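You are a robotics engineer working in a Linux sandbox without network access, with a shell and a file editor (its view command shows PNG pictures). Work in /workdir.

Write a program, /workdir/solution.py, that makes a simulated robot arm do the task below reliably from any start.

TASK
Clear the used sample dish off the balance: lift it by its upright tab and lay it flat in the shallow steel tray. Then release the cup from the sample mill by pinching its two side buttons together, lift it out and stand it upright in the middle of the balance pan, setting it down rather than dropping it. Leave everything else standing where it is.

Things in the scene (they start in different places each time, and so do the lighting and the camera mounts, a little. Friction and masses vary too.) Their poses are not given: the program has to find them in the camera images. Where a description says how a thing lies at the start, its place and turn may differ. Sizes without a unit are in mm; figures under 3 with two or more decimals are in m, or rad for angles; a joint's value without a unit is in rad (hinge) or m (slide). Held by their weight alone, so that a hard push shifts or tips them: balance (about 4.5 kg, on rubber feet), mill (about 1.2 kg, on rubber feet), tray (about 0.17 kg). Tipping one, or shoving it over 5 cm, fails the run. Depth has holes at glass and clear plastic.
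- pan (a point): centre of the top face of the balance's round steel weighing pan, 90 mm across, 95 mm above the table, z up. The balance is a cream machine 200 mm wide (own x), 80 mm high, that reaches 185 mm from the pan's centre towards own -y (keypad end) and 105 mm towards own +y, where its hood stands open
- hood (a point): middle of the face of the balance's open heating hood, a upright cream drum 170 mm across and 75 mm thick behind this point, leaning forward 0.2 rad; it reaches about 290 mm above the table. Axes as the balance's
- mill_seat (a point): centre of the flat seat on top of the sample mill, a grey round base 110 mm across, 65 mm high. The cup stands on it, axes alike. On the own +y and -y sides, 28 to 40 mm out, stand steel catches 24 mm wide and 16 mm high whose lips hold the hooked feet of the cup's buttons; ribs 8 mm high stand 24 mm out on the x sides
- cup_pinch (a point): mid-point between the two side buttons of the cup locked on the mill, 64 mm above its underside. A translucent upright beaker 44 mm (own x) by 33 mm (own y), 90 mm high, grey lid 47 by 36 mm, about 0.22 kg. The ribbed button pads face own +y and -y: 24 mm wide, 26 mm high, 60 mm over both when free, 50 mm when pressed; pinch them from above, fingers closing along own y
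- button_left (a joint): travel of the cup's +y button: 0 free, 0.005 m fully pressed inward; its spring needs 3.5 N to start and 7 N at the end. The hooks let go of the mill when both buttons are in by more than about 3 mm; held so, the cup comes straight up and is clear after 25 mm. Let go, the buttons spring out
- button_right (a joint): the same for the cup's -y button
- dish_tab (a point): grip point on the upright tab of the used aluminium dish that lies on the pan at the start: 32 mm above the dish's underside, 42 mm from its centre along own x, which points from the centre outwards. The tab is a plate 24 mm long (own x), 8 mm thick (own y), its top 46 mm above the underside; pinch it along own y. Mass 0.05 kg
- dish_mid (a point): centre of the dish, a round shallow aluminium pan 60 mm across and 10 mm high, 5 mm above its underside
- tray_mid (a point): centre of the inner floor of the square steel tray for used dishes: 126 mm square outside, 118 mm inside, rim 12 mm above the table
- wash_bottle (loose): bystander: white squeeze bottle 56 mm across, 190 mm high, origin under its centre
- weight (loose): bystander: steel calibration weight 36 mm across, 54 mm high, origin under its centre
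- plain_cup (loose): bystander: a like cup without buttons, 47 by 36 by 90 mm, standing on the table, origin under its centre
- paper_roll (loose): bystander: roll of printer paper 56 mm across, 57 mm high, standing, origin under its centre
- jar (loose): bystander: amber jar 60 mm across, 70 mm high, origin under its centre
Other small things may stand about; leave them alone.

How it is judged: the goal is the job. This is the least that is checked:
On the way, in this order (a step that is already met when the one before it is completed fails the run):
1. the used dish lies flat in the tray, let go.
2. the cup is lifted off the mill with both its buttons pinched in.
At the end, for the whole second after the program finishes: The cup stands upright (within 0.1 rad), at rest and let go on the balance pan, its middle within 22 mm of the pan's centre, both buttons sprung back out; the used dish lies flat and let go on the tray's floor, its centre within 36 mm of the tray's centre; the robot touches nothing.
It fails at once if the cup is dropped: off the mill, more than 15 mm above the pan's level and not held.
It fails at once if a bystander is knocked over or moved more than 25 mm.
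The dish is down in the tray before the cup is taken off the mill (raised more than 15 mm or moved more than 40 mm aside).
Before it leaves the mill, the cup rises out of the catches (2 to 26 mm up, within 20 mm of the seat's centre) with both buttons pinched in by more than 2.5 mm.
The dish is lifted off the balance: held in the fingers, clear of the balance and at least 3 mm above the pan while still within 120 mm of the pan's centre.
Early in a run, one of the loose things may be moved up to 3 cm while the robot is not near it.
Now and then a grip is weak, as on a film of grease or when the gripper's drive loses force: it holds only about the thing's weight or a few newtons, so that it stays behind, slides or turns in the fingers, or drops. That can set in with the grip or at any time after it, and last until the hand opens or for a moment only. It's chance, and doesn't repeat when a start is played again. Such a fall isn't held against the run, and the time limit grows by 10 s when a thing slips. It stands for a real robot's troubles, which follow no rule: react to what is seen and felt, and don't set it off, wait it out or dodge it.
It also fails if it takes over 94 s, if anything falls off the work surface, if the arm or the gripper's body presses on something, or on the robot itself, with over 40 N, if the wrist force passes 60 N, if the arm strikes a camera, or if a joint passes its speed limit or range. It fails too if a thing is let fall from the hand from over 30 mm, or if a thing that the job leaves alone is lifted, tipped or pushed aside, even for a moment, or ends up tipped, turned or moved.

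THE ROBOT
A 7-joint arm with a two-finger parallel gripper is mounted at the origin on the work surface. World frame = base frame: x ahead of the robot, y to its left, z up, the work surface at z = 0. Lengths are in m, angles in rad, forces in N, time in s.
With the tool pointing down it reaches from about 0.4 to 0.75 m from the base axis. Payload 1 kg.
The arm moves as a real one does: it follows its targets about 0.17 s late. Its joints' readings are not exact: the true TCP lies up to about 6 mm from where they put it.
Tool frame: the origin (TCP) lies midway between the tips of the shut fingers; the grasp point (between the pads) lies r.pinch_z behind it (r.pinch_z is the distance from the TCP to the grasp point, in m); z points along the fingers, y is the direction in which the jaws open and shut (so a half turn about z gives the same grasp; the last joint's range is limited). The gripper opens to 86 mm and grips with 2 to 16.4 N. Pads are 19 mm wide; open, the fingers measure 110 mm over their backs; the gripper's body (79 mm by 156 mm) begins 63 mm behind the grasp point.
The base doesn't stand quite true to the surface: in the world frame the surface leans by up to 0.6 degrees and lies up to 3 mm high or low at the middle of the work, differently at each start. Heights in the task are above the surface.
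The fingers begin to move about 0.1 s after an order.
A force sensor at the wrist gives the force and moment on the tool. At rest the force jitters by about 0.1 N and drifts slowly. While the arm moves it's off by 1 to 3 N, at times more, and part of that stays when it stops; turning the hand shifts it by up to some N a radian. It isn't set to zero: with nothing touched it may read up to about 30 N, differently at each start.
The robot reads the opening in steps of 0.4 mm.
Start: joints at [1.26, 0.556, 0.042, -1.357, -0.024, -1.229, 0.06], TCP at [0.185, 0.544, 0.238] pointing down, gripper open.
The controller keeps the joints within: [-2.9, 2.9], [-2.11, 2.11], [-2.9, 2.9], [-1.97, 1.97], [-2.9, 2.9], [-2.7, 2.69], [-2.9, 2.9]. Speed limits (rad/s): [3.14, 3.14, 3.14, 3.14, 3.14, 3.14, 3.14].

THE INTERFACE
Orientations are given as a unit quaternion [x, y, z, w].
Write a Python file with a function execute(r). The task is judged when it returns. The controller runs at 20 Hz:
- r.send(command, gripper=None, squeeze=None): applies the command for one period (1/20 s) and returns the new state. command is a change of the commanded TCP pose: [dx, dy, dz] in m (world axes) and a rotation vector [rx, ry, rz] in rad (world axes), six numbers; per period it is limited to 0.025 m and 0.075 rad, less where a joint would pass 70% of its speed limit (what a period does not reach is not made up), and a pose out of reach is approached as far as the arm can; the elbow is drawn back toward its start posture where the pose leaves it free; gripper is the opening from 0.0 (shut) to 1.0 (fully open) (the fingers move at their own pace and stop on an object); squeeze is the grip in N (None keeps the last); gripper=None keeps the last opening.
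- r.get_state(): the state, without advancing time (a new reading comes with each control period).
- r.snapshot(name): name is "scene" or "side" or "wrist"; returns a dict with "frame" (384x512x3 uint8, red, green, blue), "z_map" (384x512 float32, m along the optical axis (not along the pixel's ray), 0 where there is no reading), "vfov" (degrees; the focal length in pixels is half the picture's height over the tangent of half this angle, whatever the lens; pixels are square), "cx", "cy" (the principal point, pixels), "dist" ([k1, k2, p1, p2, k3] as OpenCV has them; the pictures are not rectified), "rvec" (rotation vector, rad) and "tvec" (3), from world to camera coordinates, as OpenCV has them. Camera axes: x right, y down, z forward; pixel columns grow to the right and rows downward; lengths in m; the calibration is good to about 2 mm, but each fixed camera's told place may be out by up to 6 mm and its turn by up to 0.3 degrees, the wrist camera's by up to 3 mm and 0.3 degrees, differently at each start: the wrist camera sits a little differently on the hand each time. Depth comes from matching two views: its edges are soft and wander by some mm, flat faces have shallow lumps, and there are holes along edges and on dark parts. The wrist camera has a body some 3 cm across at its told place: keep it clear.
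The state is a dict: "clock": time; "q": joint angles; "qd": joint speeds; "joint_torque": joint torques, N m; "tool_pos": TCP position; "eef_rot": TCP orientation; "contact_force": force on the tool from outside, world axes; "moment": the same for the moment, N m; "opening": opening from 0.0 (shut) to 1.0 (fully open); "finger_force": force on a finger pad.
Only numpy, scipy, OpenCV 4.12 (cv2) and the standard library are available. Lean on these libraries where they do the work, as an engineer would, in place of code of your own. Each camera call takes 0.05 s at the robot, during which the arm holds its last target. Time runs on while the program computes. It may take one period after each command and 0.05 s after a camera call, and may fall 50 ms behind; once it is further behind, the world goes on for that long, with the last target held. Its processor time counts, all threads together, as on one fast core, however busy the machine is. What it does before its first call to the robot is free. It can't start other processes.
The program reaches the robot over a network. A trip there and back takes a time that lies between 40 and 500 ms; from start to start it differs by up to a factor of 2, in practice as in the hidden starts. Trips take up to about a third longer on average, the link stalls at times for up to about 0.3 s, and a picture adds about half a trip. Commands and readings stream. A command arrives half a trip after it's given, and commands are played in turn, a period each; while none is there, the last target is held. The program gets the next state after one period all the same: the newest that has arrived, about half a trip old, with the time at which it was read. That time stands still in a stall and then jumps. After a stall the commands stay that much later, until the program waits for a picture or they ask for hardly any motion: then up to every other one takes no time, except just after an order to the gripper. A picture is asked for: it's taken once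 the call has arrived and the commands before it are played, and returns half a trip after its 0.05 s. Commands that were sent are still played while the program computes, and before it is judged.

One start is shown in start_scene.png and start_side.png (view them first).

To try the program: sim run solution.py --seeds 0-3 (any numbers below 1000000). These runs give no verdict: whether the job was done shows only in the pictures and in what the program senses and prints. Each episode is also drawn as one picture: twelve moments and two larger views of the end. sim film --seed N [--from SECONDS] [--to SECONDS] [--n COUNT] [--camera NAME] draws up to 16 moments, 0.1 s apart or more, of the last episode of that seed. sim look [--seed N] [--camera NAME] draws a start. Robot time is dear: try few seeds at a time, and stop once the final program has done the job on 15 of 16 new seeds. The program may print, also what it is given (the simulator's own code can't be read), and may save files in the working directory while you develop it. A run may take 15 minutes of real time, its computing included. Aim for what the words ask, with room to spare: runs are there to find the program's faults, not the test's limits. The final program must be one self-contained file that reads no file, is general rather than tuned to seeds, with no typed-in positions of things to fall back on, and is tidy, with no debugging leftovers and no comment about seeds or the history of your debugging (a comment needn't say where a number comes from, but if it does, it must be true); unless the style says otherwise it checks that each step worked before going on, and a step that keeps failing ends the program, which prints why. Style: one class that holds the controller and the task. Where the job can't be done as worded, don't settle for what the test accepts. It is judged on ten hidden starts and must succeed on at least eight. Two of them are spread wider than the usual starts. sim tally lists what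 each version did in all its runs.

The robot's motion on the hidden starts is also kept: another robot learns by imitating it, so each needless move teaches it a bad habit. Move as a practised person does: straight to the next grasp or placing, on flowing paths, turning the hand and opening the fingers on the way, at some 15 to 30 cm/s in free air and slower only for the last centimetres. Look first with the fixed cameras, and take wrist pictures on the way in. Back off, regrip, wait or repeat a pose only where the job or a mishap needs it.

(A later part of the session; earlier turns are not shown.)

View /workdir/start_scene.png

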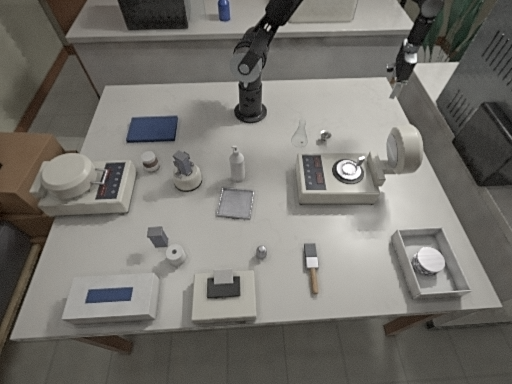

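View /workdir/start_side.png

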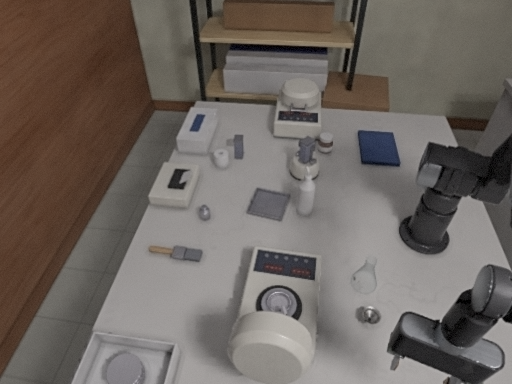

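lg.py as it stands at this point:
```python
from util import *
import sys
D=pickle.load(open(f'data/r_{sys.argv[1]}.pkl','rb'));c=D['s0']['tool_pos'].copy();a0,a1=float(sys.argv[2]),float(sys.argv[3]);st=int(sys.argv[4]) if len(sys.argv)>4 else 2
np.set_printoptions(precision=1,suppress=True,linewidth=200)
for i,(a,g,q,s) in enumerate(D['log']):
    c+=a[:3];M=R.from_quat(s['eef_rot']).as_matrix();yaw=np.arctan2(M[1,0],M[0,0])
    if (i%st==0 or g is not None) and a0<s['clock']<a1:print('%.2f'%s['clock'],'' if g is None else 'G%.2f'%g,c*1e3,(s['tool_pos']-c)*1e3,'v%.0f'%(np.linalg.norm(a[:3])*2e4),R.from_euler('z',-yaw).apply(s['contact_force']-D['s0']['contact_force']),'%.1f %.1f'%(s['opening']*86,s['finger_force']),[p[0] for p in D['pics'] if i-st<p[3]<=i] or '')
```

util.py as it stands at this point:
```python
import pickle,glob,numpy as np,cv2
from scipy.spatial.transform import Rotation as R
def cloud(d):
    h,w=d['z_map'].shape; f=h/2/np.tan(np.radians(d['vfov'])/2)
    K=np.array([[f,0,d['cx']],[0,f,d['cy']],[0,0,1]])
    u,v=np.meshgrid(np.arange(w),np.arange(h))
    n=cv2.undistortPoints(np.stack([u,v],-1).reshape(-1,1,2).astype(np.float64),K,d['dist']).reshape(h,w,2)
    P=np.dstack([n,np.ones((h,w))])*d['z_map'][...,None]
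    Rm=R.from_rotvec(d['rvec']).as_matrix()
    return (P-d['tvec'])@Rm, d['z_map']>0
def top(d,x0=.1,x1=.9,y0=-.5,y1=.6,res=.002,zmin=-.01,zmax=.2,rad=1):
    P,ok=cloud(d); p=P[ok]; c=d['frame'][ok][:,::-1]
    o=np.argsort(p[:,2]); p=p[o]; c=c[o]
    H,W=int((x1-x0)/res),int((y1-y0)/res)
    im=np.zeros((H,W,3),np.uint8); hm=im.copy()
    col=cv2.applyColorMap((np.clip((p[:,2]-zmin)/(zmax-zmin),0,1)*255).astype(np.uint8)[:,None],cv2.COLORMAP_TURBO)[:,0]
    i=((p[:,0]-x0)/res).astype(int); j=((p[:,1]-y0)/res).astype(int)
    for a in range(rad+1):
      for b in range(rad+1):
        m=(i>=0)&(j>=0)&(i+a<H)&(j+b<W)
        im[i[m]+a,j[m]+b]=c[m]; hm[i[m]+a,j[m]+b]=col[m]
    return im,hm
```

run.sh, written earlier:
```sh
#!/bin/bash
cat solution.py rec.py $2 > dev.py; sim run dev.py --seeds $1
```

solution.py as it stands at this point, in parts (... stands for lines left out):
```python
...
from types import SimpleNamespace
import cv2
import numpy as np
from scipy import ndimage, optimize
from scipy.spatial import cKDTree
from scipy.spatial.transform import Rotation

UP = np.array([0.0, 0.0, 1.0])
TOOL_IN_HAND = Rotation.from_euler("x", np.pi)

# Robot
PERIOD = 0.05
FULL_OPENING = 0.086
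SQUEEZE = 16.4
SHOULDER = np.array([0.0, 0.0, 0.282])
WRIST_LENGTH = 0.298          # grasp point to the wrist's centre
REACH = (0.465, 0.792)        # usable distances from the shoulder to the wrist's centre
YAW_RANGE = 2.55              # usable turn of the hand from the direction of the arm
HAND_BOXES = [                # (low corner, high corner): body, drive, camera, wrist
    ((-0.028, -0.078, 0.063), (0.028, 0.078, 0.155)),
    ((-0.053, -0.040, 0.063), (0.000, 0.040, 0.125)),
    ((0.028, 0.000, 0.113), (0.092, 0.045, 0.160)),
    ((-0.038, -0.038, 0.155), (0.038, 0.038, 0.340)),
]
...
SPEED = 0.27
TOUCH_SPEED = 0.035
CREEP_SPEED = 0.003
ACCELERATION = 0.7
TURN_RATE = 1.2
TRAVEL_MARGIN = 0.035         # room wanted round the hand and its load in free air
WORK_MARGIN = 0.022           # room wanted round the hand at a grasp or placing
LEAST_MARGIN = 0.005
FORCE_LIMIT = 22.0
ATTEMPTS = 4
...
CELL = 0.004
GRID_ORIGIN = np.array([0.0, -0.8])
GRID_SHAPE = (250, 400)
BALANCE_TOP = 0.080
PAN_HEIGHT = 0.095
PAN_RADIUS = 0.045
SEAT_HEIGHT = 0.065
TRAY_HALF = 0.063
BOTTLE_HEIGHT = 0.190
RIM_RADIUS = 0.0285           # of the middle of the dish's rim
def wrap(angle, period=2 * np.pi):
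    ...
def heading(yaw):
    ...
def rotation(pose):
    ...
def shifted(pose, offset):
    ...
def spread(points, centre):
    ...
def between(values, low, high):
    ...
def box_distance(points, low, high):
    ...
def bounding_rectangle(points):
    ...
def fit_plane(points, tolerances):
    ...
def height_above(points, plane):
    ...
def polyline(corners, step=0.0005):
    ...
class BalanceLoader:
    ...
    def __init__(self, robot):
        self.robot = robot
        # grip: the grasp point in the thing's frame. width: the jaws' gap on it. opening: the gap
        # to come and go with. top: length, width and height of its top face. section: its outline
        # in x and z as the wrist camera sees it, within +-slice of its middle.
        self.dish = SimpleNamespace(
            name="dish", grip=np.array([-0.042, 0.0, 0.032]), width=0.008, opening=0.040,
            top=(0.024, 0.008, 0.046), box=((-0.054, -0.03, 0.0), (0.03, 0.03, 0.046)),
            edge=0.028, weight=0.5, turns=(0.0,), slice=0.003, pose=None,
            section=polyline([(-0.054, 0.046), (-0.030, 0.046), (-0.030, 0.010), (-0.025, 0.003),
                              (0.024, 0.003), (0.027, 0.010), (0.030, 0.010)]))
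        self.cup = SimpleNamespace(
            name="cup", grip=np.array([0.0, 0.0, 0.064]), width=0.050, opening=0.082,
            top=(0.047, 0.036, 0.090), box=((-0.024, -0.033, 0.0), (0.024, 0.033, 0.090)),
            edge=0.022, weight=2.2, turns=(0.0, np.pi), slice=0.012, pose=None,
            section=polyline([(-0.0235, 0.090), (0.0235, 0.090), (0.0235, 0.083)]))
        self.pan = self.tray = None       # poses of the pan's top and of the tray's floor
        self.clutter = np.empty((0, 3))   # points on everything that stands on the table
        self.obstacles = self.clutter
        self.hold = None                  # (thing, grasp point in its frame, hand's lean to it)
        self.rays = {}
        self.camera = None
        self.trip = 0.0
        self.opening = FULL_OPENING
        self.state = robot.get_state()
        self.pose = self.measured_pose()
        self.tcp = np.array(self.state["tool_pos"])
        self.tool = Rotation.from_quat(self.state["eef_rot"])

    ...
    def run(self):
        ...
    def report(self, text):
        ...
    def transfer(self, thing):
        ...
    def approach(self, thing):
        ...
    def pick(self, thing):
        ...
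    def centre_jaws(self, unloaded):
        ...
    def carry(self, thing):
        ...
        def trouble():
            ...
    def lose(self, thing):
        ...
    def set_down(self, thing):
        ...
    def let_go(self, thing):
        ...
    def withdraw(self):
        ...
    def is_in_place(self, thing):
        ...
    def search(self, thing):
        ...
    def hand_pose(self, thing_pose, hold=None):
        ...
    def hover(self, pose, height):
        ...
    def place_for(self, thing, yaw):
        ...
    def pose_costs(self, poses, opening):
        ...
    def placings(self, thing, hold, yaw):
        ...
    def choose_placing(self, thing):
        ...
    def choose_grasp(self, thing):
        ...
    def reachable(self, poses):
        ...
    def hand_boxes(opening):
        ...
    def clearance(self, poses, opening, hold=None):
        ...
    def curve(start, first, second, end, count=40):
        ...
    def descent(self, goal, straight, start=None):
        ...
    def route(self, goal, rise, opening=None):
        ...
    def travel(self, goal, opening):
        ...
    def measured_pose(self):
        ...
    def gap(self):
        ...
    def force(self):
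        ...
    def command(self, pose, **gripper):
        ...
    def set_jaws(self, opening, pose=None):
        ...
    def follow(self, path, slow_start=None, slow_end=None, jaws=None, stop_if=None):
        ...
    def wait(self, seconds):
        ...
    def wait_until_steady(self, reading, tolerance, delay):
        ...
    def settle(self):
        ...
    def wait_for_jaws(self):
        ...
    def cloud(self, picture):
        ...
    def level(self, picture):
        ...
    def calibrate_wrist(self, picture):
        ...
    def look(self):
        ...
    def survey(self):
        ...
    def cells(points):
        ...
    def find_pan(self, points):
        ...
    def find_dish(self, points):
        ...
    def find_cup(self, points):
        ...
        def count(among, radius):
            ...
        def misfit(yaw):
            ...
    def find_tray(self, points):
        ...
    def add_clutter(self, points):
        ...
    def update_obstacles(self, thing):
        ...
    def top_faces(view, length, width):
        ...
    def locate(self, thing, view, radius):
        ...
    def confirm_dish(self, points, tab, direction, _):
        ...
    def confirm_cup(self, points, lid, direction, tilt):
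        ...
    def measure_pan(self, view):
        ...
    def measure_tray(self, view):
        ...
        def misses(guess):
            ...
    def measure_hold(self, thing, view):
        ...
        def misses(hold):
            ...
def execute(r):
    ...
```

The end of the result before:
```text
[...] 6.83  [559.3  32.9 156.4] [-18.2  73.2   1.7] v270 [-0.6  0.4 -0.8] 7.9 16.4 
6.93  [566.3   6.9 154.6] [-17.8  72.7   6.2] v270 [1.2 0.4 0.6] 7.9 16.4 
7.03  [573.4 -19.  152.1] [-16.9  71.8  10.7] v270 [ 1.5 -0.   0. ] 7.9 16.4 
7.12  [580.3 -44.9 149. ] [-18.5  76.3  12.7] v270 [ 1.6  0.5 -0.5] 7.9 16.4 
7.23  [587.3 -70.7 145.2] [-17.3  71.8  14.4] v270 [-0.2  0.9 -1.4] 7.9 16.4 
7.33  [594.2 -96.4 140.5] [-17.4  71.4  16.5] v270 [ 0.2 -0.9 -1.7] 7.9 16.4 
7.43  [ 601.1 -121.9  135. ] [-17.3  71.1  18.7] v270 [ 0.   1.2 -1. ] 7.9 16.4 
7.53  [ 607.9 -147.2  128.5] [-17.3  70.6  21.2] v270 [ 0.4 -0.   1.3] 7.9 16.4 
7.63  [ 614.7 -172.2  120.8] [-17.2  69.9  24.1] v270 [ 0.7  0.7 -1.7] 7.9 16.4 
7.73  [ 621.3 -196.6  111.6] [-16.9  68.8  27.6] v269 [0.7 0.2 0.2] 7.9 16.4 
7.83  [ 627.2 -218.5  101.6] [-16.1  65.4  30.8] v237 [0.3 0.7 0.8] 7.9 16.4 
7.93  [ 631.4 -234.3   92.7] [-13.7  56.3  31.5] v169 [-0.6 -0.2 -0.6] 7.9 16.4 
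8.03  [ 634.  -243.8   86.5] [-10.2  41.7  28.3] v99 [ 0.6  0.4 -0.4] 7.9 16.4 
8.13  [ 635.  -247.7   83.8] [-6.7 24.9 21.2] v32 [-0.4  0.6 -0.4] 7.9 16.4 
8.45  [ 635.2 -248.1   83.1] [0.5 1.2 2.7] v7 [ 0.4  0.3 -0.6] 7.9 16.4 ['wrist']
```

```bash
cd /workdir; python3 lg.py 027799 0 6.2 3; python3 - <<'E'
from util import *
np.set_printoptions(precision=2,suppress=True,linewidth=200)
for t in ['027799','033666','141278','063154','018093','040282']:
    D=pickle.load(open(f'data/r_{t}.pkl','rb'));q=np.array([l[3]['q'] for l in D['log']]);print(t,q.min(0),q.max(0))
    c=D['s0']['tool_pos']+np.cumsum([l[0][:3] for l in D['log']],0);p=np.array([l[3]['tool_pos'] for l in D['log']])
    print('  maxrot',max(np.linalg.norm(l[0][3:]) for l in D['log']))
    for i,l in enumerate(D['log']):
        if l[1] is not None and i+8<len(c) and np.linalg.norm(c[i+6]-c[i])<.001: print('   ',l[3]['clock'],(p[i+6]-c[i+6])*1e3)
    print('   end',(p[-1]-c[-1])*1e3)
E
```

```text
1.06 G0.47 [182.7 540.2 228.8] [-0.   0.9  0.9] v12 [0.1 0.1 0.9] 85.9 0.0 ['scene', 'side', 'wrist']
1.19  [189.3 532.7 229.9] [-6.5  8.3 -0.1] v100 [ 0.  -0.1  1.1] 85.9 0.0 
1.36  [206.1 513.6 232.2] [-23.5  27.3  -1.7] v205 [-0.1 -0.1 -0.2] 68.9 0.0 
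1.51  [231.3 484.9 234.8] [-39.5  49.7   2.4] v269 [-0.1  0.4  1.5] 44.0 0.0 
1.66  [258.  454.5 236.5] [-46.   59.2   5. ] v270 [1.4 0.4 0.7] 40.1 0.0 
1.80  [284.8 424.2 237.3] [-48.6  63.2   7.5] v270 [-0.6 -0.5  0.5] 40.1 0.0 
1.96  [311.5 393.8 237.2] [-47.4  62.    9.5] v270 [-0.1  0.1  2. ] 40.1 0.0 
2.11  [338.3 363.4 236.2] [-47.5  62.   11.4] v270 [ 0.9 -0.9  1. ] 40.1 0.0 
2.24  [365.  333.1 234.3] [-52.1  66.9  13.4] v270 [0.3 0.7 1.1] 40.1 0.0 
2.41  [391.7 302.8 231.4] [-50.6  65.1  15.4] v270 [-1.7 -0.5  0.7] 40.1 0.0 
2.56  [418.3 272.5 227.4] [-51.   65.3  18.9] v270 [ 0.6 -1.5  0.6] 40.1 0.0 
2.71  [444.8 242.4 221.9] [-51.1  64.8  24.1] v270 [ 1.4 -0.   1.8] 40.1 0.0 
2.87  [471.2 212.5 214.7] [-52.2  61.2  24.8] v270 [-0.5  0.7 -0.1] 40.1 0.0 
3.02  [496.8 183.3 205.5] [-51.4  60.6  28.7] v259 [ 1.2 -0.8  1.6] 40.1 0.0 
3.17  [516.  161.5 196.5] [-44.5  52.9  30.5] v169 [ 0.7 -1.2  1.8] 40.1 0.0 
3.31  [525.3 151.  191.3] [-30.   35.3  27.3] v65 [ 0.3 -0.4  2.8] 40.1 0.0 
3.81  [526.6 149.5 190.1] [ 1.5  3.8 11.2] v8 [ 0.6 -0.3  0.9] 40.1 0.0 ['wrist']
3.94  [526.5 153.6 182.5] [ 2.2  0.  18.2] v91 [ 0.4 -0.4  1.2] 40.1 0.0 
4.10  [526.4 170.2 165.6] [  4.3 -15.6  33.8] v185 [ 0.3 -0.4  1.5] 40.1 0.0 
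4.25  [526.4 176.5 143.2] [  6.8 -17.2  48.1] v137 [ 1.4 -0.5  2.1] 40.1 0.0 
4.41  [526.4 176.5 129.3] [ 6.6 -2.8 42.5] v75 [1.6 0.9 1.9] 40.1 0.0 
4.56  [526.4 176.5 121.6] [ 4.7  0.4 29.8] v42 [ 0.6 -0.1  0.7] 40.1 0.0 
4.71  [526.4 176.5 116.8] [ 3.2  4.1 22.1] v25 [0.8 0.2 0.9] 40.1 0.0 
4.85  [526.4 176.5 116.1] [ 2.3  6.5 15.6] v0 [0.1 0.7 0.7] 40.1 0.0 
4.99 G0.00 [526.4 176.5 116.1] [ 2.4  5.  11.4] v0 [ 0.3 -0.   0.7] 40.1 0.0 
5.41  [526.4 176.5 116.1] [2.7 3.5 8.8] v0 [ 1.3 -1.3  4. ] 7.9 16.1 ['scene']
5.57  [526.4 176.5 116.1] [3.  3.7 8.8] v0 [ 0.6 -0.8  4. ] 7.9 16.4 
5.72  [526.4 176.5 119.2] [3.  3.6 5.6] v33 [-0.3 -0.4  6.8] 7.9 16.4 
5.86  [526.4 176.5 124.5] [3.  3.7 0.4] v35 [ 0.5 -0.6  4.3] 7.9 16.4 
6.01  [526.4 176.4 130. ] [ 1.6  3.6 -3.4] v40 [ 0.6 -0.4  0.1] 7.9 16.4 
6.16  [527.4 173.1 137.7] [-0.5  6.1 -5.4] v68 [ 0.9 -0.2  0.5] 7.9 16.4 
027799 [-0.36  0.44 -0.23 -1.56 -0.05 -1.26 -0.26] [ 1.26  0.84  0.04 -1.26  0.13 -0.78  1.51]
  maxrot 0.05999999372130231
    4.9917 [3.02 3.68 8.82]
    12.3417 [ 3.19  3.57 10.72]
    16.6167 [2.39 3.79 8.39]
    21.2333 [ 3.07  4.35 10.32]
   end [2.83 3.11 9.15]
033666 [-0.66  0.46 -0.25 -1.61 -0.25 -1.59 -0.85] [ 1.26  0.82  0.38 -0.96  0.39 -0.98  1.13]
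  maxrot 0.059999833823312095
    4.9333 [2.57 3.75 7.76]
    14.0 [ 2.65  3.82 10.29]
    18.9 [0.94 4.36 8.59]
    26.7583 [ 2.99  4.51 10.63]
   end [2.48 3.94 8.99]
141278 [-0.56  0.48 -0.13 -1.47 -0.06 -1.32 -0.92] [ 1.26  0.96  0.08 -1.17  0.09 -0.94  0.52]
  maxrot 0.059999993256811365
    4.9417 [2.29 2.81 1.6 ]
    12.3833 [3.03 2.46 3.77]
    16.6083 [2.09 2.97 2.32]
    17.8417 [-0.93  3.58 -1.36]
   end [6.51 2.34 8.24]
063154 [-0.37  0.42 -0.22 -1.65 -0.06 -1.23 -0.44] [ 1.26  0.96  0.07 -1.2   0.12 -0.88  0.06]
  maxrot 0.03916829041776218
    5.2333 [2.26 2.81 2.43]
    11.35 [3.41 2.3  4.35]
    15.3167 [2.3  3.24 3.5 ]
    16.9667 [ 0.49  4.05 -4.35]
   end [5.66 1.92 6.67]
018093 [-0.71  0.45 -0.09 -1.56 -0.1  -1.45 -1.6 ] [ 1.26  0.99  0.11 -0.74  0.04 -0.79  0.59]
  maxrot 0.03569243745015138
    5.4417 [ 1.28 -0.14  0.  ]
    11.6583 [ 2.59 -1.71  1.59]
    16.5917 [ 1.42 -0.69  0.55]
    21.7917 [ 2.16 -0.46  2.83]
   end [ 1.09 -0.11 -0.27]
040282 [-0.46  0.36 -0.32 -1.64 -0.29 -1.4  -0.74] [ 1.26  0.98  0.39 -0.96  0.36 -0.95  0.92]
  maxrot 0.05999983812984489
    4.8 [ 0.91 -0.66 -1.22]
    10.125 [ 0.62 -0.08 -0.35]
    14.575 [-0.17 -0.05 -0.71]
    19.15 [ 2.22 -0.46  1.06]
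   end [ 1.08  0.09 -0.23]
```

```bash
cd /workdir; cat > lift.py <<'E'
from util import *
import sys
np.set_printoptions(precision=1,suppress=True,linewidth=220)
q=np.array([1.26,0.556,0.042,-1.357,-0.024,-1.229,0.06]);c=R.identity();Rs=[]
for i,a in enumerate('zyzyzyz'):
    c=c*R.from_euler(a,q[i]*[1,1,1,-1,1,-1,1][i]);Rs.append(c)
p0=Rs[0].apply([0,.0943,.2822])+Rs[2].apply([0,-.0725,.4531])+Rs[4].apply([0,-.0459,.3519])+Rs[6].apply([0,0,.3092])
print(p0.tolist(),(c*R.from_euler('z',np.pi)*R.from_euler('x',np.pi)).as_euler('ZYX').tolist())
for f in sorted(glob.glob('data/r_*')):
    if len(sys.argv)>1 and f[7:13] not in sys.argv:continue
    D=pickle.load(open(f,'rb'));L=D['log']
    c=p0+np.cumsum([l[0][:3] for l in L],0);p=np.array([l[3]['tool_pos'] for l in L]);Q=R.from_quat([l[3]['eef_rot'] for l in L])
    hook=p+Q.apply([0,0,.045])
    for i,l in enumerate(L):
        if l[1]==0 and L[i][3]['opening']>.8:
            j=next(k for k in range(i,len(L)) if L[k][3]['finger_force']>12)+1
            rad=np.r_[p[j,:2],0];rad/=np.linalg.norm(rad);tan=np.cross([0,0,1],rad);y=Q[j].apply([0,1,0])
            rise=np.maximum.accumulate(p[j:j+50,2]-p[j,2]);zs=np.array([1,2,3,4,6,9,13,20])/1e3
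            d=hook[j:j+50]-hook[j]
            print(f[7:13],'r%.2f'%np.linalg.norm(p[j,:2]),'err',(p[j]-c[j])@np.c_[rad,tan,[0,0,1]]*1e3,'y.rad %.1f'%(y@rad),'rad',np.interp(zs,rise,d@rad)*1e3,'tan',np.interp(zs,rise,d@tan)*1e3,'y',np.interp(zs,rise,d@y)[:5]*1e3)
    print('      end',(p[-1]-c[-1])*1e3)
E
python3 lift.py
```

```text
[0.18507217893299946, 0.544490727816562, 0.23834010331264477] [1.2437234574008098, -0.00010223719430912936, -0.00044414325585284686]
002366 r0.48 err [0.5 0.  0.1] y.rad 0.3 rad [-2.5 -2.5 -2.6 -2.7 -3.  -3.5 -4.8 -1.8] tan [ 0.3  0.6  0.5  0.5  0.4  0.1 -0.9 -0.1] y [-1.1 -1.4 -1.4 -1.4 -1.4]
      end [-0.3  0.3 -0.4]
004668 r0.64 err [-0.4 -0.6  0.3] y.rad -0.8 rad [-2.6 -3.5 -3.4 -3.2 -3.  -2.7 -1.7 -0.6] tan [0.4 0.2 0.3 0.4 0.3 0.6 1.2 1.1] y [1.8 2.7 2.4 2.3 2.2]
      end [-0.1 -0.3 -0.6]
018093 r0.72 err [ 0.  -0.5 -0.9] y.rad -0.1 rad [-1.6 -1.7 -1.8 -1.8 -1.9 -2.7 -2.7 -0.9] tan [0.8 0.9 1.1 1.1 0.9 0.7 0.5 0.5] y [-0.6 -0.7 -0.9 -0.8 -0.7]
      end [-0.2  0.2 -0.4]
027799 r0.60 err [-0.7 -1.3 -1.1] y.rad -0.6 rad [ 0.  -0.4 -0.5 -0.7 -0.8 -2.  -2.  -0. ] tan [1.6 2.1 2.2 2.3 2.1 1.3 1.4 1.5] y [-1.3 -1.4 -1.4 -1.4 -1.1]
      end [ 0.1 -0.8 -0.4]
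033666 r0.67 err [-0.7  0.1 -0.6] y.rad 0.8 rad [ 0.   0.1  0.1 -0.4 -0.8 -0.6  0.3  0.7] tan [ 0.5  0.6  0.4  0.2  0.1  0.   0.  -0.1] y [-0.3 -0.3 -0.2 -0.4 -0.7]
      end [-0.1  0.  -0.6]
040282 r0.70 err [-1.4  0.  -0.8] y.rad 0.8 rad [1.7 1.8 1.5 1.  0.3 0.3 1.2 1.5] tan [ 0.4  0.3  0.2  0.2  0.3  0.2  0.  -0.1] y [1.  1.2 1.  0.6 0.1]
      end [-0.2  0.4 -0.4]
056819 r0.60 err [-0.3 -0.6  0.3] y.rad -0.5 rad [-1.6 -1.7 -1.7 -1.7 -1.7 -1.7 -1.3 -0.3] tan [1.5 1.5 1.4 1.2 1.1 1.1 1.6 0.9] y [-0.5 -0.4 -0.3 -0.1 -0. ]
      end [-0.3  0.3 -0.5]
062495 r0.61 err [-0.5  0.  -2.8] y.rad -0.8 rad [-0.3  0.2  0.6  1.1  0.9 -0.1 -1.7 -0.4] tan [-0.  -0.1 -0.1 -0.1 -0.1 -0.3 -0.3 -0.2] y [ 0.2 -0.2 -0.5 -1.  -0.7]
      end [-0.1 -0.  -0.6]
062784 r0.53 err [-1.3 -0.  -0.4] y.rad 1.0 rad [ 1.3  0.8  0.1 -0.2 -0.2  0.7  1.3  1.3] tan [ 0.3  0.3  0.2  0.1  0.  -0.   0.1  0. ] y [ 1.3  0.9  0.1 -0.1 -0.2]
      end [-0.3  0.3 -0.5]
063154 r0.53 err [ 0.5 -1.1  0.5] y.rad 0.0 rad [-2.9 -2.9 -4.2 -5.5 -7.3 -7.7 -5.9 -2.6] tan [1.7 2.3 2.2 1.9 1.4 0.6 0.5 1.1] y [-1.8 -2.5 -2.3 -2.2 -1.7]
      end [ 3.4 -1.2  3.8]
141278 r0.62 err [-0.7 -1.9 -1. ] y.rad -0.5 rad [ 0.1 -0.5 -1.1 -2.5 -4.1 -5.7 -5.   1.5] tan [2.7 3.5 3.7 3.2 2.2 1.  0.6 3.8] y [-2.5 -2.9 -2.7 -1.6 -0. ]
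      end [ 4.2 -0.8  5.4]
```

```bash
cd /workdir; python3 - <<'E'
s=open('solution.py').read()
s=s.replace("""        self.pose = self.measured_pose()
        self.tcp = np.array(self.state["tool_pos"])
        self.tool = Rotation.from_quat(self.state["eef_rot"])
""","""        # Commands add up from the commanded start pose, from which the idle arm sags a little.
        self.tcp, self.tool = START_TCP, Rotation.from_euler("z", START_YAW) * TOOL_IN_HAND
        self.pose = np.r_[START_TCP + robot.pinch_z * UP, START_YAW, 0.0]
""")
s=s.replace("PERIOD = 0.05\n","PERIOD = 0.05\nSTART_TCP = np.array([0.185, 0.5445, 0.238])\nSTART_YAW = 1.244\n")
open('solution.py','w').write(s)
E
cat > exp.py <<'E'
def _run(s):
    s.survey(); s.update_obstacles(s.cup); s.approach(s.cup); g=s.choose_grasp(s.cup)
    def ramp(dz,v):
        n=max(1,round(abs(dz)/v/PERIOD))
        for _ in range(n): s.command(shifted(s.pose,dz/n*UP))
    for mode in 'ABCDABCD':
        if mode in 'AB':
            s.follow(s.descent(g,.04),slow_end=.005); s.wait(.15)
        if mode=='C':
            s.follow(s.descent(shifted(g,-.006*UP),.04),slow_end=.0); s.wait(.15); ramp(.006,.02); s.wait(.15)
        if mode=='D':
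            s.follow(s.descent(shifted(g,-.006*UP),.04),slow_end=.0); s.wait(.15); ramp(.005,.012)
        s.set_jaws(0.)
        if mode=='D': ramp(.003,.01)
        s.wait_for_jaws()
        ramp(.012,dict(A=.035,B=.008,C=.02,D=.012)[mode]); s.wait(.5); ramp(g[2]-s.pose[2],.02); s.wait(.6)
        s.let_go(s.cup); s.follow([s.pose,s.hover(g,.06)],slow_start=0.); s.wait(.2)
        v=s.look(); s.locate(s.cup,v,.05); g=s.choose_grasp(s.cup); print(mode,np.round(s.cup.pose,4))
BalanceLoader.run=_run
E
mv data/r_* old/; ./run.sh 2,4,8 exp.py | grep -v drawn; sed -i 's/zs=np.array(\[1,2,3,4,6,9,13,20\])/zs=np.array([1,2,3,4,6,9])/; s/,'"'"'y'"'"',np.interp(zs,rise,d@y)\[:5\]\*1e3/&,"Fz %.1f"%(min(l[3]["contact_force"][2] for l in L[j:j+45])-L[i][3]["contact_force"][2])/' lift.py; python3 lift.py
```

```text
seed 2: ran (55.04 s, 0.18 s of it while the program computed)
  peaks (forces smoothed over 0.04 s; joint_speed as a share of its limit): {'wrist_N': 13.02, 'joint_speed': 0.31}
  printed:
    A [ 0.6305 -0.0874  0.0646  2.0704  0.    ]
    B [ 0.6239 -0.0774  0.0673  2.1583  0.    ]
    C [ 0.6175 -0.0741  0.0667  2.1727  0.    ]
    D [ 0.6175 -0.0741  0.0667  2.1727  0.    ]
    A [ 0.6175 -0.0741  0.0667  2.1727  0.    ]
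    B [ 0.6105 -0.063   0.0642  2.1644  0.    ]
    C [ 0.6105 -0.063   0.0642  2.1644  0.    ]
    D [ 0.6105 -0.063   0.0642  2.1644  0.    ]
    TAG 004668
seed 4: ran (58.08 s, 0.23 s of it while the program computed)
  peaks (forces smoothed over 0.04 s; joint_speed as a share of its limit): {'wrist_N': 13.71, 'joint_speed': 0.19}
  printed:
    A [ 0.5805 -0.1731  0.0695  2.3677  0.    ]
    B [ 0.5815 -0.1733  0.0697  2.3438  0.    ]
    C [ 0.5792 -0.1719  0.0697  2.358   0.    ]
    D [ 0.571  -0.1632  0.0681  2.3458  0.    ]
    A [ 0.5709 -0.1625  0.0677  2.3484  0.    ]
    B [ 0.571  -0.1624  0.0679  2.3584  0.    ]
    C [ 0.5672 -0.1596  0.0665  2.3419  0.    ]
    D [ 0.5672 -0.1596  0.0665  2.3419  0.    ]
    TAG 141278
seed 8: ran (55.88 s, 0.16 s of it while the program computed)
  peaks (forces smoothed over 0.04 s; joint_speed as a share of its limit): {'wrist_N': 17.04, 'joint_speed': 0.24}
  printed:
    A [ 0.3707 -0.2792  0.0702  2.8281  0.    ]
    B [ 0.3715 -0.2795  0.0703  2.8179  0.    ]
    C [ 0.372  -0.2794  0.0703  2.8259  0.    ]
    D [ 0.3729 -0.2786  0.0704  2.8413  0.    ]
    A [ 0.3734 -0.2787  0.0705  2.8326  0.    ]
    B [ 0.3736 -0.2786  0.0705  2.842   0.    ]
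    C [ 0.3735 -0.2781  0.0704  2.8222  0.    ]
    D [ 0.3748 -0.2765  0.0706  2.8265  0.    ]
    TAG 002366
3 run
[0.18507217893299946, 0.544490727816562, 0.23834010331264477] [1.2437234574008098, -0.00010223719430912936, -0.00044414325585284686]
002366 r0.48 err [ 0.  -0.3 -0.8] y.rad 0.3 rad [-1.1 -1.8 -1.8 -1.8 -1.9 -2.9] tan [0.4 0.5 0.5 0.5 0.2 0.2] y [-0.7 -1.1 -1.1 -1.1 -0.8] Fz -3.2
002366 r0.46 err [ 0.3 -0.2  0.5] y.rad 0.3 rad [-4.4 -4.2 -4.  -3.3 -1.5 -0.6] tan [0.5 0.7 0.6 0.4 0.5 0.3] y [-2.  -2.  -1.9 -1.5 -1. ] Fz -3.3
002366 r0.46 err [-0.7 -0.  -0.5] y.rad 0.3 rad [0.2 0.4 0.6 0.8 0.8 0.9] tan [0.3 0.1 0.1 0.1 0.2 0.2] y [-0.3  0.   0.1  0.1  0.1] Fz -3.4
002366 r0.46 err [-2.3  0.3 -3.3] y.rad 0.3 rad [0.5 1.5 2.1 2.4 2.6 2.8] tan [ 0.4 -0.  -0.2  0.2 -0.2  0.4] y [-0.2  0.5  0.8  0.6  1. ] Fz -3.1
002366 r0.47 err [ 0.4 -0.4  0.5] y.rad 0.3 rad [-6.  -6.8 -6.7 -6.4 -4.4 -2.3] tan [ 0.2 -0.1 -0.   0.1  0.8  1.5] y [-2.2 -2.2 -2.2 -2.2 -2.2] Fz -3.2
002366 r0.47 err [ 0.2 -0.4  0.5] y.rad 0.3 rad [-4.6 -4.  -3.4 -2.6 -1.3 -0.4] tan [0.5 0.7 1.  0.9 1.3 0.7] y [-1.9 -2.  -2.  -1.7 -1.6] Fz -2.7
002366 r0.47 err [-0.8 -0.2 -0.5] y.rad 0.3 rad [0.2 0.4 0.6 0.8 0.9 1. ] tan [0.7 0.6 0.6 0.8 0.6 0.5] y [-0.6 -0.5 -0.4 -0.5 -0.3] Fz -2.9
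002366 r0.46 err [-2.3  0.7 -2.8] y.rad 0.3 rad [0.8 1.8 2.1 2.4 2.7 2.7] tan [-0.4 -0.3 -0.8 -0.4 -0.6 -0.9] y [0.7 0.9 1.4 1.1 1.4] Fz -3.6
      end [ 0.7  0.7 -8.8]
004668 r0.64 err [ 0.4 -0.1  0.7] y.rad 0.8 rad [-6.4 -6.4 -6.  -5.4 -3.7 -2.1] tan [-2.2 -2.1 -1.2 -0.6  0.4  1.1] y [-6.5 -6.4 -5.5 -4.7 -2.8] Fz -11.9
004668 r0.64 err [ 1.1 -0.7  0.8] y.rad 0.8 rad [-4.9 -7.1 -6.2 -5.3 -3.3 -2.2] tan [-1.9  1.4  1.9  2.1  2.3  2.3] y [-5.1 -4.8 -3.9 -3.  -1.3] Fz -12.4
004668 r0.63 err [-1.4  0.1 -2.3] y.rad 0.8 rad [0.6 1.2 1.1 1.3 1.6 1.7] tan [-0.1 -0.2 -0.2 -0.2 -0.3 -0.2] y [0.4 0.8 0.7 0.9 1.1] Fz -3.3
004668 r0.62 err [-2.5  0.1 -3.9] y.rad 0.8 rad [0.7 1.5 2.1 2.2 2.6 2.8] tan [-0.1  0.1  0.3 -0.4 -0.4 -0.6] y [0.5 1.1 1.8 1.3 1.7] Fz -3.5
004668 r0.62 err [0.3 0.1 0.6] y.rad 0.8 rad [-3.7 -4.  -4.1 -4.1 -4.  -2.9] tan [ 0.6  1.   0.9  0.9  0.4 -1.7] y [-2.4 -2.4 -2.4 -2.5 -2.7] Fz -3.7
004668 r0.62 err [0.5 0.3 0.6] y.rad 0.8 rad [-4.1 -4.1 -3.7 -3.1 -2.5 -1.1] tan [ 0.8  0.9  0.4 -0.2 -0.1 -0.2] y [-2.6 -2.5 -2.5 -2.5 -1.9] Fz -3.0
004668 r0.61 err [-0.8  0.4 -1.2] y.rad 0.8 rad [0.  0.2 0.5 0.7 0.8 0.8] tan [-0.2 -0.2 -0.3 -0.4 -0.3 -0.5] y [-0.1  0.1  0.2  0.3  0.4] Fz -3.6
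004668 r0.61 err [-2.7 -0.  -4.3] y.rad 0.8 rad [0.5 1.3 2.1 2.3 2.9 3. ] tan [-0.4 -0.5 -0.  -0.3  0.  -0.1] y [0.1 0.7 1.6 1.5 2.2] Fz -3.3
      end [ 0.3  1.7 -2.1]
141278 r0.62 err [-1.1  0.  -2.7] y.rad -0.5 rad [0.4 1.  1.2 1.7 1.6 0.7] tan [ 0.1 -0.2 -0.1 -0.1 -0.2 -0.3] y [-0.3 -0.3 -0.5 -0.7 -0.6] Fz -2.4
141278 r0.61 err [-0.1 -0.   0.6] y.rad -0.5 rad [-3.1 -2.6 -2.8 -2.8 -1.3 -0.3] tan [ 0.4  0.3  0.1 -0.   0.   0. ] y [1.  0.9 1.2 1.3 0.6] Fz -2.7
141278 r0.61 err [-1.  -0.  -0.9] y.rad -0.5 rad [0.6 0.7 0.9 1.1 1.2 1.2] tan [0.  0.8 1.3 1.3 0.2 0.1] y [-0.3 -1.  -1.5 -1.6 -0.8] Fz -2.5
141278 r0.60 err [-2.1 -0.  -3.8] y.rad -0.5 rad [0.5 1.2 1.7 2.1 2.4 2.4] tan [-0.2 -0.4  0.1  0.3 -0.  -0.1] y [-0.  -0.2 -0.9 -1.2 -1.1] Fz -2.4
141278 r0.59 err [-0.  -0.2  0.5] y.rad -0.5 rad [-5.  -5.3 -5.2 -4.6 -3.4 -1.6] tan [ 0.4  0.6  0.6  0.5  0.3 -0.1] y [2.1 2.1 2.1 1.9 1.4] Fz -2.8
141278 r0.59 err [ 0.1 -0.3  0.5] y.rad -0.5 rad [-4.3 -3.4 -2.6 -2.  -1.1 -0.4] tan [0.3 0.4 0.4 0.4 0.4 0.4] y [1.9 1.3 0.9 0.6 0.2] Fz -2.4
141278 r0.59 err [-0.7 -0.1 -0.8] y.rad -0.5 rad [0.3 0.4 0.6 0.7 0.8 0.7] tan [-0.3 -0.4 -0.3 -0.3 -0.4 -0.4] y [ 0.1  0.2 -0.  -0.1  0. ] Fz -2.1
141278 r0.59 err [-2.6  0.5 -4.4] y.rad -0.5 rad [0.3 1.  1.8 2.3 2.7 2.8] tan [-0.5 -0.8 -0.4 -0.6 -0.6 -0.6] y [ 0.3  0.2 -0.5 -0.6 -0.8] Fz -2.1
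      end [-0.  -1.2 -6.2]
```

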